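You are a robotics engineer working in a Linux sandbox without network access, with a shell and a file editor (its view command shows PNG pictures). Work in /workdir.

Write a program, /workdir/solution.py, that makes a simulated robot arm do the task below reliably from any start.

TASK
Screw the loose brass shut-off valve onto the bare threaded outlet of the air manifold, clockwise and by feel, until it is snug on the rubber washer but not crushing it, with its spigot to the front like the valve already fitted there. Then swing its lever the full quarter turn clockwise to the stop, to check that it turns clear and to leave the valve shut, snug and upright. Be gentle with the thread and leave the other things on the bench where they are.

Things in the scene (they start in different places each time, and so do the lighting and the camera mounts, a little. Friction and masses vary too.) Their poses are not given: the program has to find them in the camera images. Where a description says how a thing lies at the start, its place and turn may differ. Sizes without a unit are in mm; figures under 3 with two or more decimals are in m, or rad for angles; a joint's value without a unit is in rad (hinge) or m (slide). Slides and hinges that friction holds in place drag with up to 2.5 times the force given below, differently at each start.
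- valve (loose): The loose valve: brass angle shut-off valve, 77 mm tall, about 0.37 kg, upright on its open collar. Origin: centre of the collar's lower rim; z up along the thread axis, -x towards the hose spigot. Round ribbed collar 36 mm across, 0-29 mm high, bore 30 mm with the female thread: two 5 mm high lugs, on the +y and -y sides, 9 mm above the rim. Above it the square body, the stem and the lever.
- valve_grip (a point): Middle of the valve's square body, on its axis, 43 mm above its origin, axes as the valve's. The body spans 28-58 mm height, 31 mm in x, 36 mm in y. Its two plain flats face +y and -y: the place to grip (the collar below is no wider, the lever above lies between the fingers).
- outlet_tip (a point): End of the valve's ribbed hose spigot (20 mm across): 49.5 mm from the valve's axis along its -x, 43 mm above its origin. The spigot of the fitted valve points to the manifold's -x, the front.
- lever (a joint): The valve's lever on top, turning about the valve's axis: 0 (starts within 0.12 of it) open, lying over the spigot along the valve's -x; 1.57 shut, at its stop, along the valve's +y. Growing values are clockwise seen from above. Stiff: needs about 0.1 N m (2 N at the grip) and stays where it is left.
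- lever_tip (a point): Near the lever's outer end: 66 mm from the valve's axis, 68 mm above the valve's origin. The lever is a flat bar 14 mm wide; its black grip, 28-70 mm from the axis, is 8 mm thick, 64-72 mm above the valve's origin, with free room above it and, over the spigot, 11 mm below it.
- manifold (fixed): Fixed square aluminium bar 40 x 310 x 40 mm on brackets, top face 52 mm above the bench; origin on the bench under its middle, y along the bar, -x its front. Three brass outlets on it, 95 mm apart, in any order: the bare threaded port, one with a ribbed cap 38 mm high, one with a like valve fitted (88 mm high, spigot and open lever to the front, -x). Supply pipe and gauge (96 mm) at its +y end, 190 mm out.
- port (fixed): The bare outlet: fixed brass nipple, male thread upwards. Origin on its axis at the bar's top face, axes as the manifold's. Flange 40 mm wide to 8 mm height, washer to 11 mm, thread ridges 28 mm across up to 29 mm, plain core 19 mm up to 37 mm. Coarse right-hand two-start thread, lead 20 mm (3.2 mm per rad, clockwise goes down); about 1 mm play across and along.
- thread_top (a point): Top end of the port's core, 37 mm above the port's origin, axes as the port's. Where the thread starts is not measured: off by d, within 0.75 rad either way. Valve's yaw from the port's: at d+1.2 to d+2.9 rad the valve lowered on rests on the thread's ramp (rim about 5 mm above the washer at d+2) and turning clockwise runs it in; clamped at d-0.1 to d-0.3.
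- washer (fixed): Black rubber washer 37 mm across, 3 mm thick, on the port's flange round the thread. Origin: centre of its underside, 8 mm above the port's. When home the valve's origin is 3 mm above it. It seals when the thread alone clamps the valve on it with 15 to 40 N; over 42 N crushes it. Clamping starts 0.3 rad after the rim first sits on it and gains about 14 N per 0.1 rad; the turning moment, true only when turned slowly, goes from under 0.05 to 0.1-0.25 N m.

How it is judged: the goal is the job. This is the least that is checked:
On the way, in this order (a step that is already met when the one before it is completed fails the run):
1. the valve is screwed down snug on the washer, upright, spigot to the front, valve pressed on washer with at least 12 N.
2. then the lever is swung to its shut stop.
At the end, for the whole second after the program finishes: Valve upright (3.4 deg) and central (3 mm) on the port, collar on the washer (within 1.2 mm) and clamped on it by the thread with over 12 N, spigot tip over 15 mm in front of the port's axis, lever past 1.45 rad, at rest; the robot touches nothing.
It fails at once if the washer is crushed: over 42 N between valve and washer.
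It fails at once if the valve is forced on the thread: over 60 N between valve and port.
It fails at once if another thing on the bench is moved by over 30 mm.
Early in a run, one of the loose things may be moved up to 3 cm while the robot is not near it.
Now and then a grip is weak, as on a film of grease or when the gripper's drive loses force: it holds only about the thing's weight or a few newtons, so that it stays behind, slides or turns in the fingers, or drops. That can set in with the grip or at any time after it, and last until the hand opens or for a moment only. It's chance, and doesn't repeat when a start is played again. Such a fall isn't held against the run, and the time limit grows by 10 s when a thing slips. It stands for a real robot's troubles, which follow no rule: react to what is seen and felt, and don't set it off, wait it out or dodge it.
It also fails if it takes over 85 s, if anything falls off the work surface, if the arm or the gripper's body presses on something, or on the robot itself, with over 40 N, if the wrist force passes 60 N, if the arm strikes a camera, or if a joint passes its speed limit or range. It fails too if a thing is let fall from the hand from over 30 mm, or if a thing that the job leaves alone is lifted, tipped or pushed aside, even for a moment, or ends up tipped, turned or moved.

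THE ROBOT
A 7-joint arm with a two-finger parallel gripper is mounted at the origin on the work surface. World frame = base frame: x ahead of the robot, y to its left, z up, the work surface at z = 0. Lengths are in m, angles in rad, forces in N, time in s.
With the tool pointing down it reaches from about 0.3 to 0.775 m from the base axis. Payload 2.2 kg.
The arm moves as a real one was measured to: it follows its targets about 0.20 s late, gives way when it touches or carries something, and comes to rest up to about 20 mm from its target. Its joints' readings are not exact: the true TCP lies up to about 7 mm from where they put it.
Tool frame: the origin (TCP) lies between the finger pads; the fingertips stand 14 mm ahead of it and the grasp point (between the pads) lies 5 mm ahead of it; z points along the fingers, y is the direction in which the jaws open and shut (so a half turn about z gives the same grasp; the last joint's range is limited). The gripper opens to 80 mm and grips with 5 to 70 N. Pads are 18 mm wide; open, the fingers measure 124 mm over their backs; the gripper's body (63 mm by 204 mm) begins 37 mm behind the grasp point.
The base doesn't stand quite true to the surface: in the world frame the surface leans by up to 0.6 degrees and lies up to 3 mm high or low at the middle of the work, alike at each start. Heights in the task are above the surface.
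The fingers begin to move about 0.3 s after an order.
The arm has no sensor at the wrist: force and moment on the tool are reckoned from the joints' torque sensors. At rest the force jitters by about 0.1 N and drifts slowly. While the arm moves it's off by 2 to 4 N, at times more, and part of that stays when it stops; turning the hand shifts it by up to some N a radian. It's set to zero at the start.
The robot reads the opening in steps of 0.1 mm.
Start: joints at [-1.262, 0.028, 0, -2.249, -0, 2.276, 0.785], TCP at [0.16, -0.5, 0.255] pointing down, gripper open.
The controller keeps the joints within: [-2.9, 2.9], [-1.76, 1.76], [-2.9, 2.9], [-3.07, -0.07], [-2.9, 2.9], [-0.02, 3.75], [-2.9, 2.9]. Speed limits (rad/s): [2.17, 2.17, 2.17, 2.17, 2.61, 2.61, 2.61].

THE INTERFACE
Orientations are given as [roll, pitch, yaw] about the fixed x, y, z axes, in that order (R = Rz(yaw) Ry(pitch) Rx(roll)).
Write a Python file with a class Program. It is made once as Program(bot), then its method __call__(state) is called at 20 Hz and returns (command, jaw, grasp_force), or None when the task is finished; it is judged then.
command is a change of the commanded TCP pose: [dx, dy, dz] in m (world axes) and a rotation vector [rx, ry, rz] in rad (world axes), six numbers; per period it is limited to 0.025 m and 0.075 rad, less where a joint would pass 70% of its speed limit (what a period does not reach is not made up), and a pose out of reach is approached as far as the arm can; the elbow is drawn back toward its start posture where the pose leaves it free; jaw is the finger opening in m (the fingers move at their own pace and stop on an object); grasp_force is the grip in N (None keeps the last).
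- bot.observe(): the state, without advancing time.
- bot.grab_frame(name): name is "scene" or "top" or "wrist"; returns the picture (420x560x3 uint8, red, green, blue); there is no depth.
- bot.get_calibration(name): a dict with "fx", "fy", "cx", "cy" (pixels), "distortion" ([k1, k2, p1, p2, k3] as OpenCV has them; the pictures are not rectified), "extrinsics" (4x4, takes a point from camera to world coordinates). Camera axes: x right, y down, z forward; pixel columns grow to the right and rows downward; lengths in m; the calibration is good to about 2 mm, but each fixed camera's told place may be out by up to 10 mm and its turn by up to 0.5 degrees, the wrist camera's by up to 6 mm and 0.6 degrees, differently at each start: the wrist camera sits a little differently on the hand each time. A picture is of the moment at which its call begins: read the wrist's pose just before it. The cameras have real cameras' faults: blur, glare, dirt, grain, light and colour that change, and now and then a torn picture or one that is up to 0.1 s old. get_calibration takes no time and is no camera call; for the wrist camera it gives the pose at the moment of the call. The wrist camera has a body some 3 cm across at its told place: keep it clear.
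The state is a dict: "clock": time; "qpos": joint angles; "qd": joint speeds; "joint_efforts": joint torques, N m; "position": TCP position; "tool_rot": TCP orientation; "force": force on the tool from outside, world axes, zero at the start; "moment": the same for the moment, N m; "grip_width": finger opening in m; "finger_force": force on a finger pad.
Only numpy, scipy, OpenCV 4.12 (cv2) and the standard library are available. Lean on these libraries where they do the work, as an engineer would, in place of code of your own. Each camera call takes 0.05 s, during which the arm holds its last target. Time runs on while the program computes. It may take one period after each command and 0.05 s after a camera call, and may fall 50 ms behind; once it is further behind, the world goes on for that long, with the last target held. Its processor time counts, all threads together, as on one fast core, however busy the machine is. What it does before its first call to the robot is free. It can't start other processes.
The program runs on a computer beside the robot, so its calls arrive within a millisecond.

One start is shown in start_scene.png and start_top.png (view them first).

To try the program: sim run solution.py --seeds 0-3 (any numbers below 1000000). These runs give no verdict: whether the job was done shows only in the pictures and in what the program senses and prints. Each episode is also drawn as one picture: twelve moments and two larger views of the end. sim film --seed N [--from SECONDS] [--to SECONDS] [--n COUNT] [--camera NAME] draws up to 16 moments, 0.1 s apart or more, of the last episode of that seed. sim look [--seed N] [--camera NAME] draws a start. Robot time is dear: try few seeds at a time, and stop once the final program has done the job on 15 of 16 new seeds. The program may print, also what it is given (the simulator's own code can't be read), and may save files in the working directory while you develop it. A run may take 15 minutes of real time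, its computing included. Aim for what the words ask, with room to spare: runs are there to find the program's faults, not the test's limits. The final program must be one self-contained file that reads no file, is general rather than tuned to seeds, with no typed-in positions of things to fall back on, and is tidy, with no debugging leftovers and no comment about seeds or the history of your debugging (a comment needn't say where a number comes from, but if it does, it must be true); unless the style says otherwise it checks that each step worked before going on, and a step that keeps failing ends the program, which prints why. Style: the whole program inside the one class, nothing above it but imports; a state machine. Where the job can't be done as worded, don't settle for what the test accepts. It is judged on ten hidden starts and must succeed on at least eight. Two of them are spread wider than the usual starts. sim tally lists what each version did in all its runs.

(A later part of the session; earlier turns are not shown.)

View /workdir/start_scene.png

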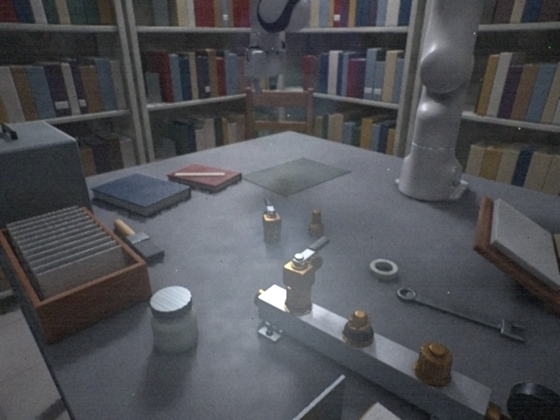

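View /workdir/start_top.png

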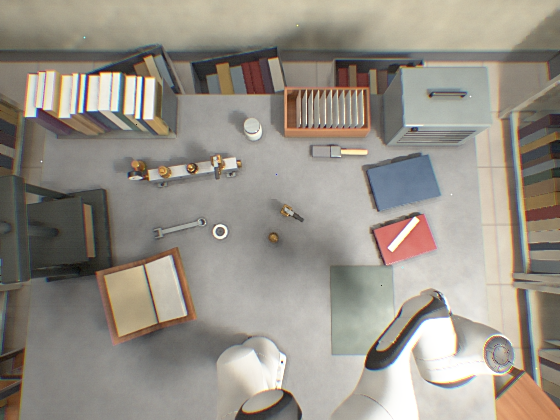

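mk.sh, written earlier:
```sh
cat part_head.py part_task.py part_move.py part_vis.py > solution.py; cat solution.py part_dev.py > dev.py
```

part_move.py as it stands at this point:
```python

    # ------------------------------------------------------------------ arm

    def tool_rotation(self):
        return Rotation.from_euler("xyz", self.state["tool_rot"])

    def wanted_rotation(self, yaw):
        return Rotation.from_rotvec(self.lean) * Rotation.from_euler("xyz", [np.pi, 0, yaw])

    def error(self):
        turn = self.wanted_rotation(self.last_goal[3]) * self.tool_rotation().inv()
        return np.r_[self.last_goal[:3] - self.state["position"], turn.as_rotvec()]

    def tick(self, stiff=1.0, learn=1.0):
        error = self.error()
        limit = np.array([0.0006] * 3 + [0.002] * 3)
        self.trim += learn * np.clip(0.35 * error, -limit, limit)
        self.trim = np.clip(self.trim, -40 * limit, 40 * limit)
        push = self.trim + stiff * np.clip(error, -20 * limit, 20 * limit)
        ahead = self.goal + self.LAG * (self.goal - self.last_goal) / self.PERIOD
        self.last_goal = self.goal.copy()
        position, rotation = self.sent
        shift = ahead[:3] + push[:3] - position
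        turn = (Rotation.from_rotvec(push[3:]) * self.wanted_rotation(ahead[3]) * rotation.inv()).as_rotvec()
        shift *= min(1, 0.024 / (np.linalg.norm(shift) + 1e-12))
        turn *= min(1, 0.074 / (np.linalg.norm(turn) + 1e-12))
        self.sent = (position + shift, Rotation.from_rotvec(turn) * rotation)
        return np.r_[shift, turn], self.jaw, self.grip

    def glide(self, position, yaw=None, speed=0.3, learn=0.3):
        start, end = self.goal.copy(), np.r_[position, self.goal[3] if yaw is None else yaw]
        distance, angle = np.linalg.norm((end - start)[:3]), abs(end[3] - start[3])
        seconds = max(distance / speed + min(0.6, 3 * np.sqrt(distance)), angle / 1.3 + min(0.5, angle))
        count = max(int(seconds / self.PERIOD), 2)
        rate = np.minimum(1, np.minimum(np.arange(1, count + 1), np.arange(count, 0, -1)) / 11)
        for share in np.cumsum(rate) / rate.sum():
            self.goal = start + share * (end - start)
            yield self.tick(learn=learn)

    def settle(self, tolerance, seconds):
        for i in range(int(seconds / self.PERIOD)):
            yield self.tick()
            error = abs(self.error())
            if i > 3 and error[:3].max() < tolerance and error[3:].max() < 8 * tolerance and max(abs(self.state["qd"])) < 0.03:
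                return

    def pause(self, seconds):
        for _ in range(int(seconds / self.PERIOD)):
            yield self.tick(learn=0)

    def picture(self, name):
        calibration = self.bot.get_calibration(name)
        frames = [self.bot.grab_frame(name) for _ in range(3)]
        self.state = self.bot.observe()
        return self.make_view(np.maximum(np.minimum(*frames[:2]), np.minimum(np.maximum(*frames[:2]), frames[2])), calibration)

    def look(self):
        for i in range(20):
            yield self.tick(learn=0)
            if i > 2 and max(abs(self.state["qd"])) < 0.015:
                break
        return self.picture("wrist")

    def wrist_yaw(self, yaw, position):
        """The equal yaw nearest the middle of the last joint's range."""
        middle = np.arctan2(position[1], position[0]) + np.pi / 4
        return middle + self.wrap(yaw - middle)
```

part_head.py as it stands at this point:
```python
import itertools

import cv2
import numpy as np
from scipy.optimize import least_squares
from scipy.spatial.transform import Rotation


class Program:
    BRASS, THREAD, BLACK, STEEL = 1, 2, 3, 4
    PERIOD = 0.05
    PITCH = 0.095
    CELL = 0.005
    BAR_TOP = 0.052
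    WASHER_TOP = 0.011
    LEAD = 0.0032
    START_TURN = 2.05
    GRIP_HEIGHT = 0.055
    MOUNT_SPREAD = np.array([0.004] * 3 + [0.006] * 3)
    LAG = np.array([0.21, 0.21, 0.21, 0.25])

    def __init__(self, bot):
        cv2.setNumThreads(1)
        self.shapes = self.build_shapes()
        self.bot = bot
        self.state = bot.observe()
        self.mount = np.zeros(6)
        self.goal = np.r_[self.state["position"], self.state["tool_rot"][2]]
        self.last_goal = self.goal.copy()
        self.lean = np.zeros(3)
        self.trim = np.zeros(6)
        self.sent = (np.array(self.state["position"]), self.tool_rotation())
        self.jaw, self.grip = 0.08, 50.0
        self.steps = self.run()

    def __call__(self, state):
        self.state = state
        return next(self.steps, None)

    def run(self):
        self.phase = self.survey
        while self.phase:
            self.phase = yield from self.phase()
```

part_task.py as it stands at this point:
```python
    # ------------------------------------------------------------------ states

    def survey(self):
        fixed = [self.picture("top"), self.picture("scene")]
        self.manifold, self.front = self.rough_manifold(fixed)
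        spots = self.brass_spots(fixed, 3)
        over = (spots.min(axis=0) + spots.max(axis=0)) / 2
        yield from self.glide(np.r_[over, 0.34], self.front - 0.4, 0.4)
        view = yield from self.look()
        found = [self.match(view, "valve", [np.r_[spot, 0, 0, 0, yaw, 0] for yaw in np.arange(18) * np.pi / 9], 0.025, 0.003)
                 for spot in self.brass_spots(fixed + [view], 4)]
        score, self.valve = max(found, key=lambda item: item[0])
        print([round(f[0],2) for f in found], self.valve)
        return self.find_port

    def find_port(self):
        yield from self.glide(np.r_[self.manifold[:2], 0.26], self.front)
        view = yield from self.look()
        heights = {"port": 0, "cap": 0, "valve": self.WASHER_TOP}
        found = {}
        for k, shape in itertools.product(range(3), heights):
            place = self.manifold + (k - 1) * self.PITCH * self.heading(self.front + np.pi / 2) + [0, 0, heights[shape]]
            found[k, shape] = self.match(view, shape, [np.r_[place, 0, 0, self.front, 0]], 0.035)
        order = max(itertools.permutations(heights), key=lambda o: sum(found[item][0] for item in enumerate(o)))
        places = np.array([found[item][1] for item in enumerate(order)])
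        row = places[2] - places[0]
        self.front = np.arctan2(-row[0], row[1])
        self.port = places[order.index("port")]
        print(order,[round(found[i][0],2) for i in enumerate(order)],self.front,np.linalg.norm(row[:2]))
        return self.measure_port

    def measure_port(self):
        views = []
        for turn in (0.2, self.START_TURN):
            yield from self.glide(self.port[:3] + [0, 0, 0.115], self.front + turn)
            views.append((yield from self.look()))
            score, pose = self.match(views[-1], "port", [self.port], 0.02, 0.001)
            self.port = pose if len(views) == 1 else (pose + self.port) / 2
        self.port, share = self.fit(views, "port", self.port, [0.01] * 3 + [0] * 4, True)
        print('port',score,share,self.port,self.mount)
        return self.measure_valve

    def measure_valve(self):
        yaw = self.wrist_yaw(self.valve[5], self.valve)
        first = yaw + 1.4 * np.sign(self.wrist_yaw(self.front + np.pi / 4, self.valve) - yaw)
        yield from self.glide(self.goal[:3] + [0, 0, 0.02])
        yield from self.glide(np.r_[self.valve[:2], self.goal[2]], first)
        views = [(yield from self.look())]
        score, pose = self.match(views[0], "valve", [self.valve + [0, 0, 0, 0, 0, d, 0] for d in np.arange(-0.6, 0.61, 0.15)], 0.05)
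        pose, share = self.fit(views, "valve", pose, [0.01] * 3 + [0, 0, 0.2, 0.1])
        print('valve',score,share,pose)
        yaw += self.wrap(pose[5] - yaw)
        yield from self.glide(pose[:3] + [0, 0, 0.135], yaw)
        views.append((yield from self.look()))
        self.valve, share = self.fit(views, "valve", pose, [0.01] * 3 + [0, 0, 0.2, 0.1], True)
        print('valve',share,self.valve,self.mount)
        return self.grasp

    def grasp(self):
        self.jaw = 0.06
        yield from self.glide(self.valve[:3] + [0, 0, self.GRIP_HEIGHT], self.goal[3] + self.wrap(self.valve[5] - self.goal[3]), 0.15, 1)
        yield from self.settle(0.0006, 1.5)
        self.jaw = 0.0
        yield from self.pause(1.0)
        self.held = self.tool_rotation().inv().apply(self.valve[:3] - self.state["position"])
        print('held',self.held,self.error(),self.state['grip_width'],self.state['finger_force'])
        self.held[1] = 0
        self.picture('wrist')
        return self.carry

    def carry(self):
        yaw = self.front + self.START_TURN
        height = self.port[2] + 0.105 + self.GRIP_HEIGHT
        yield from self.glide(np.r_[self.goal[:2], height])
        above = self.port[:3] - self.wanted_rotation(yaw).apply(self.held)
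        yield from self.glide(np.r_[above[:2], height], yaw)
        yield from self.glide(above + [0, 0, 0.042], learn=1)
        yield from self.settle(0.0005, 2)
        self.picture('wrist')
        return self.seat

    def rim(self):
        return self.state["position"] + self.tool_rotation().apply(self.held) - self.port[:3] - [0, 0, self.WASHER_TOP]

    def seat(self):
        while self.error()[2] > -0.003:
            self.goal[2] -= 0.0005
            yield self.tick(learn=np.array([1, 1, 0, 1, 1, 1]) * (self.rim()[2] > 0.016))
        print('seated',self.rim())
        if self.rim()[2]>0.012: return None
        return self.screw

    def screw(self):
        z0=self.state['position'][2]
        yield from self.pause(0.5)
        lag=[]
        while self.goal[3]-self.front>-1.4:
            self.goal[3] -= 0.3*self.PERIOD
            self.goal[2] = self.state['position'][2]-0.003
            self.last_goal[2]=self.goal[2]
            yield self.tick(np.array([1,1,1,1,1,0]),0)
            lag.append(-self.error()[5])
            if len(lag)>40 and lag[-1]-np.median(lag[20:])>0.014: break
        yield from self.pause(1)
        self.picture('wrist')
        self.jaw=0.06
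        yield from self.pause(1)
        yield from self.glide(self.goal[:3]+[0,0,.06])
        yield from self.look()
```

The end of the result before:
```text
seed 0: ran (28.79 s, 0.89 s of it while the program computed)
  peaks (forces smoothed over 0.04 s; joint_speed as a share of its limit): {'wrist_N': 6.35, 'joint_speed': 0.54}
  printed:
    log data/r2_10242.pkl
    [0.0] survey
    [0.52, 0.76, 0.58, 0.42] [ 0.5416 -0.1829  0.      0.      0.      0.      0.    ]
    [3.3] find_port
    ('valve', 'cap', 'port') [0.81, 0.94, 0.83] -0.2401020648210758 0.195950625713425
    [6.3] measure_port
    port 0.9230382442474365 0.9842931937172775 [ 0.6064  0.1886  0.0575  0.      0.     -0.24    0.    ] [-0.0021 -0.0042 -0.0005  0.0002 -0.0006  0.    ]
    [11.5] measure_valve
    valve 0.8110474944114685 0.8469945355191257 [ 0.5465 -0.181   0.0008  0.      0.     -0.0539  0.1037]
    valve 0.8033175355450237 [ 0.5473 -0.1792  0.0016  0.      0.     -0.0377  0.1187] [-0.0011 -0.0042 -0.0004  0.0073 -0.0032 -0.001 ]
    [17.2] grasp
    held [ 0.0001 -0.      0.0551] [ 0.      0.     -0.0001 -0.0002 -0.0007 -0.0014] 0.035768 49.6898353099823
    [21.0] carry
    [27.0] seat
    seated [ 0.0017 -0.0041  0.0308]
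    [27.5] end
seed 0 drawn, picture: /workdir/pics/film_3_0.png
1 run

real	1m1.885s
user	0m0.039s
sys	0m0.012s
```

```bash
cd /workdir; cat > pl.py <<'E'
import pickle,sys,numpy as np,cv2,glob,os
from scipy.spatial.transform import Rotation as Ro
np.set_printoptions(precision=3,suppress=True,linewidth=220)
def load(f):
    if not os.path.exists(f): f=glob.glob(f'data/r{f}_*')[0]
    d=pickle.load(open(f,'rb')); L=d['log']
    for k in L[0]['st']: d[k]=np.array([l['st'][k] for l in L])
    for k in('goal','trim','ph','jaw'): d[k]=np.array([l[k] for l in L])
    d['t']=d['clock']; d['R']=Ro.from_euler('xyz',d['tool_rot']); d['yaw']=np.unwrap(d['tool_rot'][:,2])
    d['sp']=np.array([l['sent'][0] for l in L]); d['sR']=Ro.from_matrix([l['sent'][1] for l in L])
    g=np.vstack([d['goal'][:1],d['goal'][:-1]]); d['g']=g
    d['ep']=(d['position']-g[:,:3])*1000; d['er']=(d['R']*Ro.from_euler('xyz',np.c_[np.full(len(g),np.pi),0*g[:,3],g[:,3]]).inv()).as_rotvec()*1000
    return d
def plot(t,panels,f='m.png',W=1700,H=190):
    im=np.full((H*len(panels),W,3),255,np.uint8); col=[(0,0,220),(0,150,0),(220,0,0),(0,0,0),(200,0,200),(0,160,220)]
    X=60+(t-t[0])/(np.ptp(t)+1e-9)*(W-70)
    for i,p in enumerate(panels):
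        n,y=p[:2]; y=np.asarray(y,float).reshape(len(t),-1); lo,hi=p[2] if len(p)>2 else (np.nanmin(y),np.nanmax(y)); hi=max(hi,lo+1e-6)
        Y=lambda v:i*H+H-8-(np.clip(v,lo,hi)-lo)/(hi-lo)*(H-16)
        st=10**np.floor(np.log10((hi-lo)/2.5)); st*=1 if (hi-lo)/st<8 else 2 if (hi-lo)/st<16 else 5
        for v in np.arange(np.ceil(lo/st)*st,hi+1e-9,st): cv2.line(im,(60,int(Y(v))),(W,int(Y(v))),(220,)*3); cv2.putText(im,'%.4g'%round(v,8),(2,int(Y(v))+4),0,.4,(0,0,0))
        ts=10**np.floor(np.log10(np.ptp(t)/4))
        for v in np.arange(np.ceil(t[0]/ts)*ts,t[-1],ts): x=int(60+(v-t[0])/np.ptp(t)*(W-70)); cv2.line(im,(x,i*H),(x,i*H+H),(225,)*3); cv2.putText(im,'%.3g'%v,(x,i*H+H-2),0,.35,(90,)*3)
        for k in range(y.shape[1]): cv2.polylines(im,[np.int32(np.c_[X,Y(y[:,k])]*4)],False,col[k%6],1,cv2.LINE_AA,2)
        cv2.putText(im,n,(70,i*H+16),0,.55,(0,0,0)); cv2.line(im,(0,i*H),(W,i*H),(0,0,0))
    cv2.imwrite(f,im)
if __name__=='__main__':
    d=load(sys.argv[1]); m=(d['t']>=float(sys.argv[2]))&(d['t']<=float(sys.argv[3]))
    plot(d['t'][m],[('z mm',d['position'][m,2]*1000),('yaw',d['yaw'][m]),('pos err',d['ep'][m],(-6,6)),('rot err',d['er'][m],(-30,30)),('trim',d['trim'][m,:3]*1000),('force',d['force'][m]),('moment',d['moment'][m]),('qd',d['qd'][m],(-.3,.3)),('width,ff',np.c_[d['grip_width'][m]*1000,d['finger_force'][m]])])
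E
python3 pl.py 2 0 99
```

View /workdir/m.png

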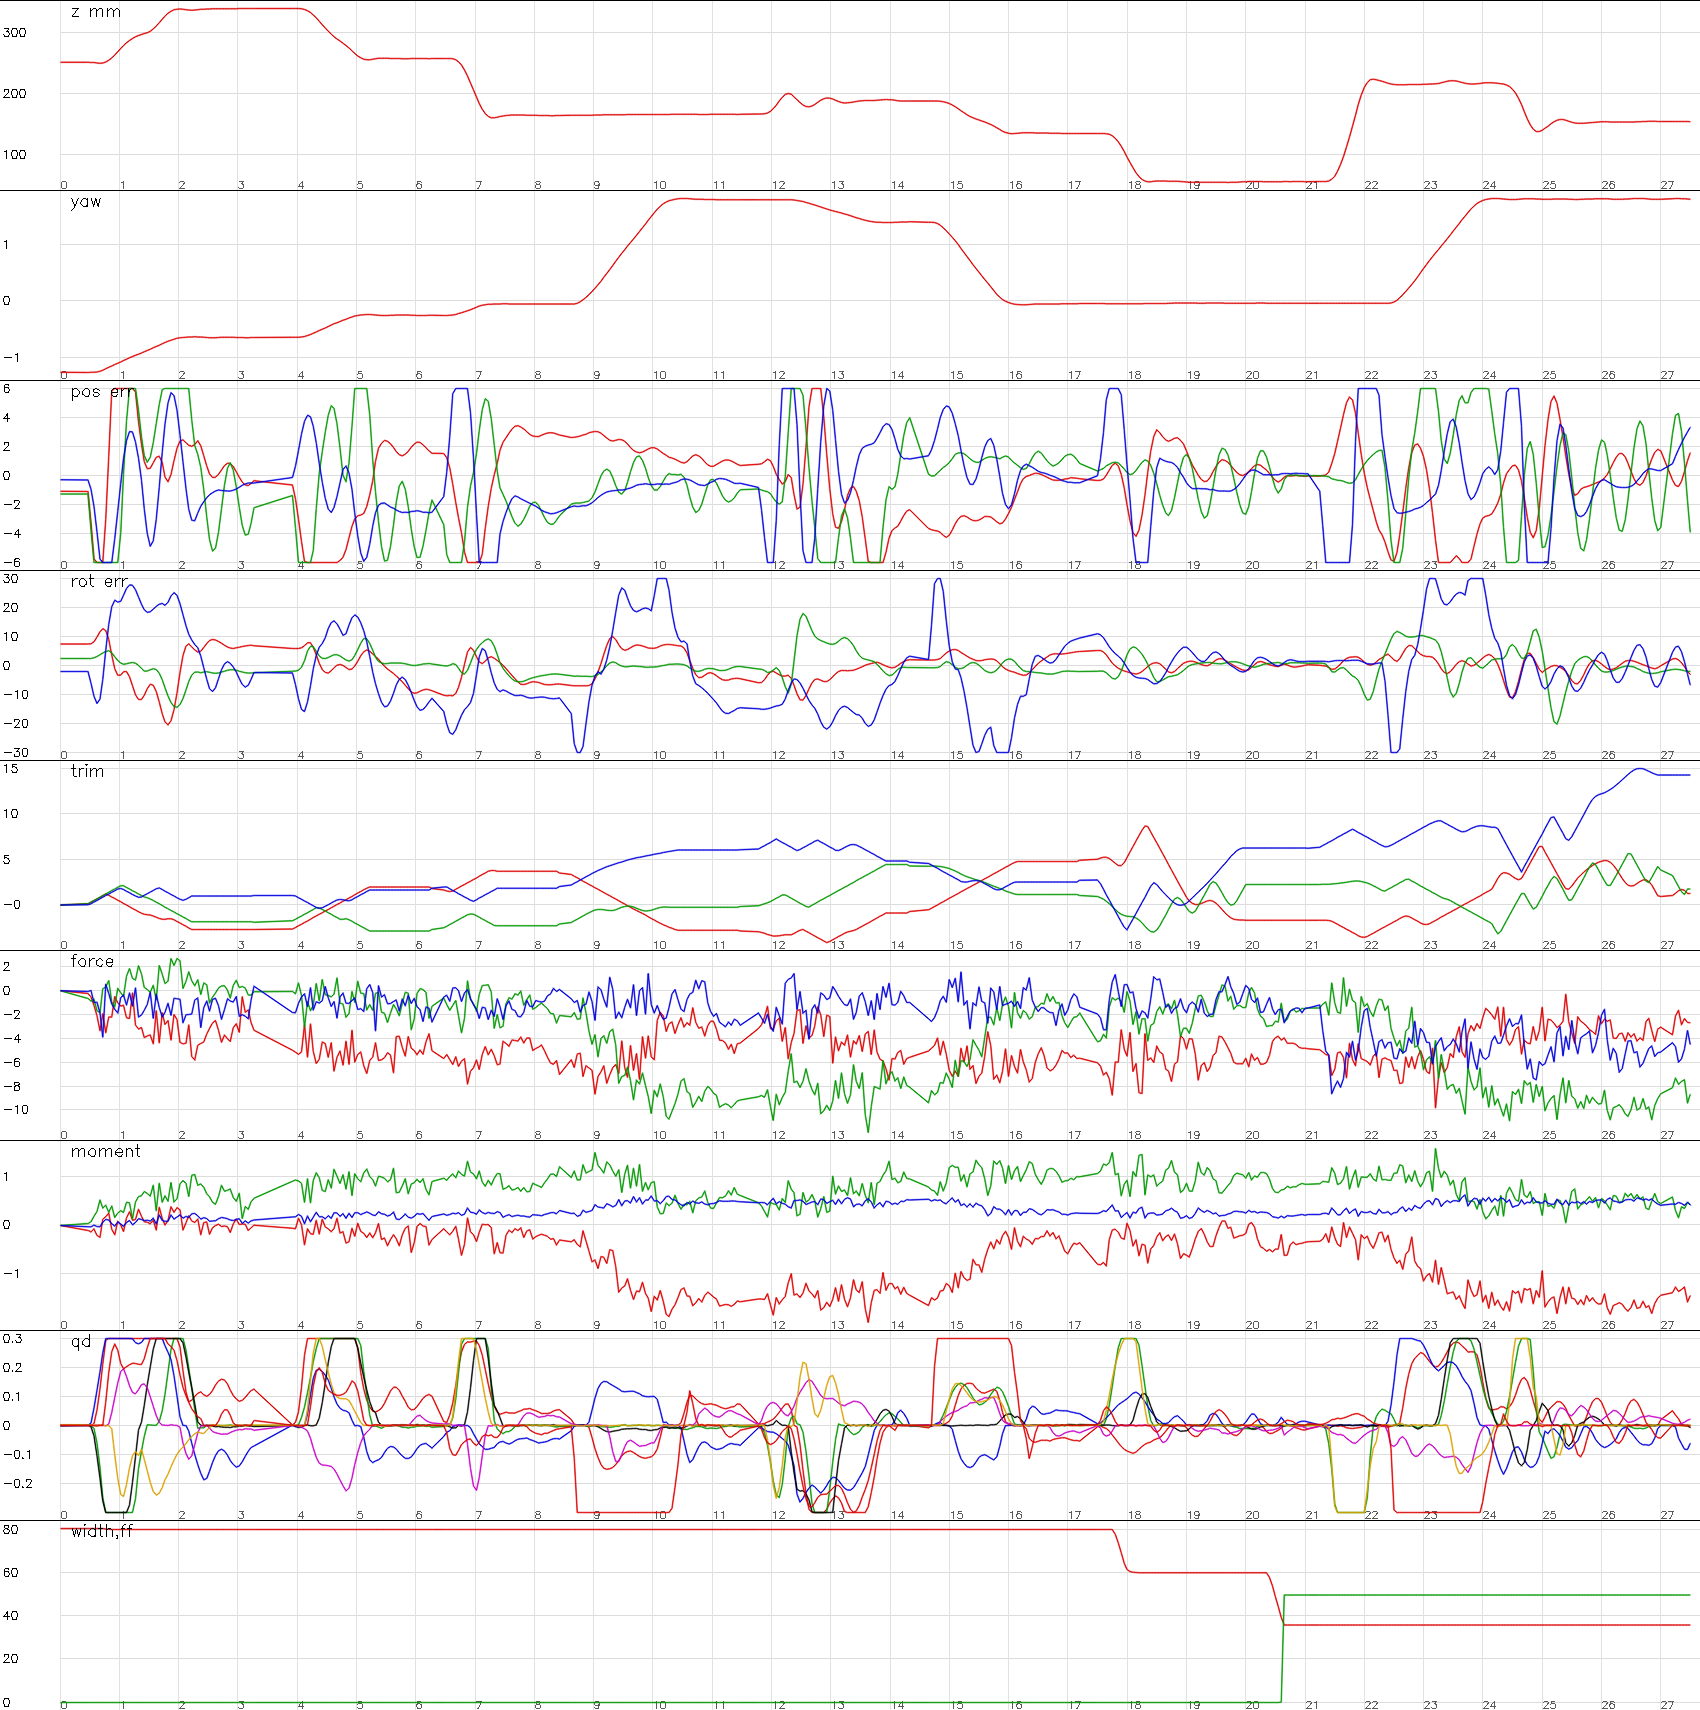

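```bash
cd /workdir; cat > idf.py <<'E'
from pl import *
from scipy.optimize import least_squares
d=load('2'); t=d['t']
def pol(p): return np.c_[np.hypot(p[:,0],p[:,1]),.6*np.arctan2(p[:,1],p[:,0]),p[:,2]]
Y=np.c_[pol(d['position']),d['yaw']*.3]; U=np.c_[pol(d['sp']),.3*np.unwrap(d['sR'].as_euler('xyz')[:,2])]
dt=.005; T=np.arange(0,t[-1],dt)
def sim(p,k):
    tau,m,dl,f,b=p; 
    u=np.interp(T-dl,np.c_[t,np.r_[t[1:],t[-1]+.05]-.01].ravel(),np.repeat(U[:,k],2))+b; x=Y[0,k]; v=0; o=np.empty(len(T))
    for i,ui in enumerate(u.tolist()):
        v=(v+dt*(ui-x)/m)/(1+dt*(tau+f/(abs(v)+.002))/m); x+=v*dt; o[i]=x
    return np.interp(t,T,o)
R=[]
for k in range(4):
    m=t<21
    r=least_squares(lambda p:(sim(p,k)-Y[:,k])[m]*1000,[.15,.008,.04,.003,0],x_scale=[.1,.01,.05,.003,.003],bounds=([0,1e-4,0,0,-.02],[1,.1,.3,.02,.02]),loss='soft_l1',diff_step=1e-3)
    print(k,r.x.tolist(),r.fun.std()); R.append(('ax%d'%k,np.c_[(Y[:,k]-U[:,k]),sim(r.x,k)-U[:,k]]*1000,(-30,30)))
plot(t,R,H=300)
E
python3 idf.py
```

View /workdir/m.png

```text
0 [0.1981628348611093, 0.025518862360121, 0.031188194382999374, 0.00938901898221729, -0.0011703442317887345] 1.8960691990502794
1 [0.0956783311118164, 0.007553626483939756, 0.11007362869604678, 0.0009612347831911153, -0.002375356789265711] 1.6738935126631986
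2 [0.10027516774144848, 0.007441125874446498, 0.12566480801469354, 0.004928098012723995, -0.003668551581437019] 1.9010218203902691
3 [0.1488567468741864, 0.001622542863323374, 0.09326919669450383, 0.0010456522695190622, 0.0002363472951861253] 3.6711295959559256
```

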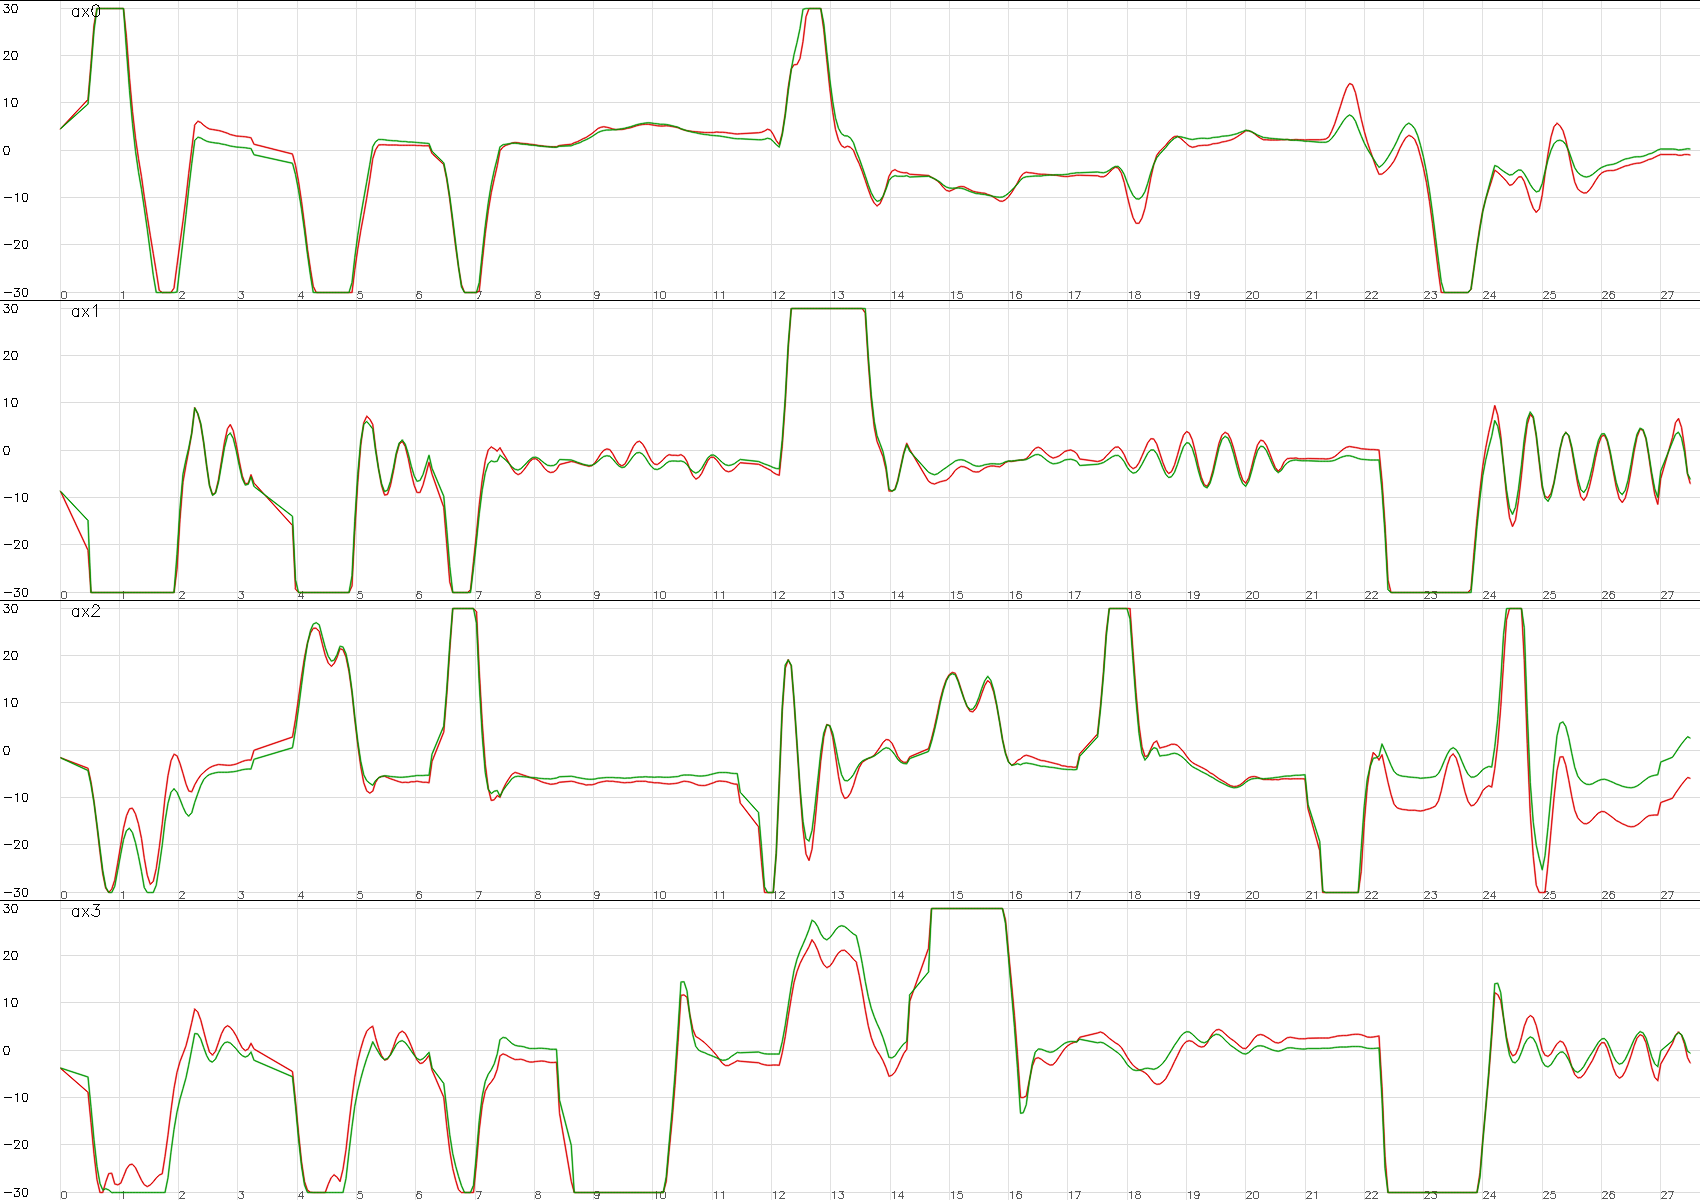

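```bash
cd /workdir; python3 - <<'E'
s=open('part_move.py').read()
a=s.index("    def error(self)"); b=s.index("    def picture")
s=s[:a]+'''    def error(self):
        """How far the tool is from where the recent goals, followed late, should have put it."""
        goals = np.array(self.goals)
        turn = self.wanted_rotation(goals[:4, 3].mean()) * self.tool_rotation().inv()
        return np.r_[goals[1:5, :3].mean(axis=0) - self.state["position"], turn.as_rotvec()]

    def tick(self, learn=1.0):
        """One period's command. The trim learns the arm's sag and friction on the axes where learn is set."""
        error, unit = self.error(), np.array([0.001] * 3 + [0.004] * 3)
        self.trim += learn * 0.09 * (np.clip(error, -6 * unit, 6 * unit) + np.clip(error, -unit, unit))
        self.trim = np.clip(self.trim, -30 * unit, 30 * unit)
        self.goals.append(self.goal.copy())
        position, rotation = self.sent
        shift = self.goal[:3] + self.trim[:3] - position
        turn = (Rotation.from_rotvec(self.trim[3:]) * self.wanted_rotation(self.goal[3]) * rotation.inv()).as_rotvec()
        shift *= min(1, 0.024 / (np.linalg.norm(shift) + 1e-12))
        turn *= min(1, 0.074 / (np.linalg.norm(turn) + 1e-12))
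        self.sent = (position + shift, Rotation.from_rotvec(turn) * rotation)
        return np.r_[shift, turn], self.jaw, self.grip

    def glide(self, position, yaw=None, speed=0.3, learn=0.4):
        start, end = self.goal.copy(), np.r_[position, self.goal[3] if yaw is None else yaw]
        distance, angle = np.linalg.norm((end - start)[:3]), abs(end[3] - start[3])
        seconds = max(distance / speed + min(0.55, 2.5 * np.sqrt(distance)), angle / 1.35 + min(0.55, angle))
        count = max(int(seconds / self.PERIOD), 2)
        rate = np.minimum(11, np.minimum(np.arange(1, count + 1), np.arange(count, 0, -1)))
        for share in np.cumsum(rate) / rate.sum():
            self.goal = start + share * (end - start)
            yield self.tick(learn)

    def settle(self, tolerance, seconds):
        calm = 0
        for i in range(int(seconds / self.PERIOD)):
            yield self.tick()
            error = abs(self.error())
            calm = calm + 1 if i > 4 and error[:3].max() < tolerance and error[3:].max() < 8 * tolerance else 0
            if calm > 2:
                return

    def pause(self, seconds):
        for _ in range(round(seconds / self.PERIOD)):
            yield self.tick(0)

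'''+s[b:]
a=s.index("    def look(self)"); b=s.index("    def wrist_yaw")
s=s[:a]+'''    def look(self):
        """Waits for the hand to stand still and takes a picture with the wrist camera."""
        for i in range(25):
            position, rotation = self.state["position"], self.tool_rotation()
            yield self.tick(0)
            turned = (self.tool_rotation() * rotation.inv()).magnitude()
            if i > 5 and np.linalg.norm(self.state["position"] - position) + 0.1 * turned < 0.00015:
                break
        return self.picture("wrist")

'''+s[b:]
s=s.replace('''        calibration = self.bot.get_calibration(name)
        frames = [self.bot.grab_frame(name) for _ in range(3)]
''','''        frames = [self.bot.grab_frame(name)]
        calibration = self.bot.get_calibration(name)
        frames += [self.bot.grab_frame(name) for _ in range(2)]
''')
open('part_move.py','w').write(s)
s=open('part_head.py').read()
s=s.replace("import itertools","import collections\nimport itertools").replace("self.last_goal = self.goal.copy()","self.goals = collections.deque([self.goal.copy()] * 7, maxlen=7)").replace("    LAG = np.array([0.21, 0.21, 0.21, 0.25])\n","")
open('part_head.py','w').write(s)
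s=open('part_task.py').read()
a=s.index("    def seat(self)")
s=s[:a]+'''    def seat(self):
        while self.error()[2] > -0.007:
            self.goal[2] -= 0.0006
            yield self.tick(np.array([1, 1, self.rim()[2]>0.023, 1, 1, 1]) * (self.rim()[2] > 0.016))
        print('seated',self.rim())
        if self.rim()[2]>0.012: return None
        return self.screw

    def screw(self):
        yield from self.pause(0.5)
        lag=[]
        while self.goal[3]-self.front>-1.4:
            self.goal[3] -= 0.3*self.PERIOD
            self.goal[2] = self.state['position'][2]-0.009
            yield self.tick(0)
            lag.append(-self.error()[5])
            if len(lag)>40 and lag[-1]-np.median(lag[20:])>0.016: break
        yield from self.pause(1)
        self.picture('wrist')
        self.jaw=0.06
        yield from self.pause(1)
        yield from self.glide(self.goal[:3]+[0,0,.07])
        yield from self.look()
'''
s=s.replace("above + [0, 0, 0.042], learn=1","above + [0, 0, 0.042], speed=0.15")
open('part_task.py','w').write(s)
s=open('pl.py').read()
s=s.replace("g=np.vstack([d['goal'][:1],d['goal'][:-1]]);","G=np.vstack([d['goal'][:1]]*7+[d['goal']]); n=len(L); g=np.c_[sum(G[k:k+n,:3] for k in(1,2,3,4))/4,sum(G[k:k+n,3] for k in range(4))/4];")
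open('pl.py','w').write(s)
E
sh mk.sh; time sim run dev.py --seeds 0;python3 pl.py 3 0 99
```

View /workdir/m.png

```text
seed 0: ran (45.36 s, 1.16 s of it while the program computed)
  peaks (forces smoothed over 0.04 s; joint_speed as a share of its limit): {'wrist_N': 6.15, 'joint_speed': 0.49}
  printed:
    log data/r3_12502.pkl
    [0.0] survey
    [0.77, 0.51, 0.61, 0.59] [ 0.5392 -0.1625  0.      0.      0.      0.      0.    ]
    [2.8] find_port
    ('valve', 'cap', 'port') [0.81, 0.91, 0.85] -0.24050248862915827 0.1959823902818272
    [6.2] measure_port
    port 0.9188766479492188 1.0 [ 0.6063  0.1888  0.0575  0.      0.     -0.24    0.    ] [-0.002  -0.0043 -0.0005  0.0001 -0.0005  0.0001]
    [11.8] measure_valve
    valve 0.8520605564117432 0.8426966292134831 [ 0.5465 -0.1815  0.0008  0.      0.     -0.0438  0.1113]
    valve 0.7834549878345499 [ 0.5472 -0.1795  0.0018  0.      0.     -0.028   0.1267] [-0.0011 -0.0045 -0.0004  0.0057 -0.0025 -0.0008]
    [17.5] grasp
    held [-0.0014  0.0006  0.0556] [-0.0013 -0.0006 -0.0006  0.0001  0.0017  0.0006] 0.035768 49.98857080936432
    [21.4] carry
    [27.4] seat
    seated [-0.0016 -0.0003  0.0048]
    [30.5] screw
    [43.9] end
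seed 0 drawn, picture: /workdir/pics/film_4_0.png
1 run

real	1m5.841s
user	0m0.042s
sys	0m0.004s
```

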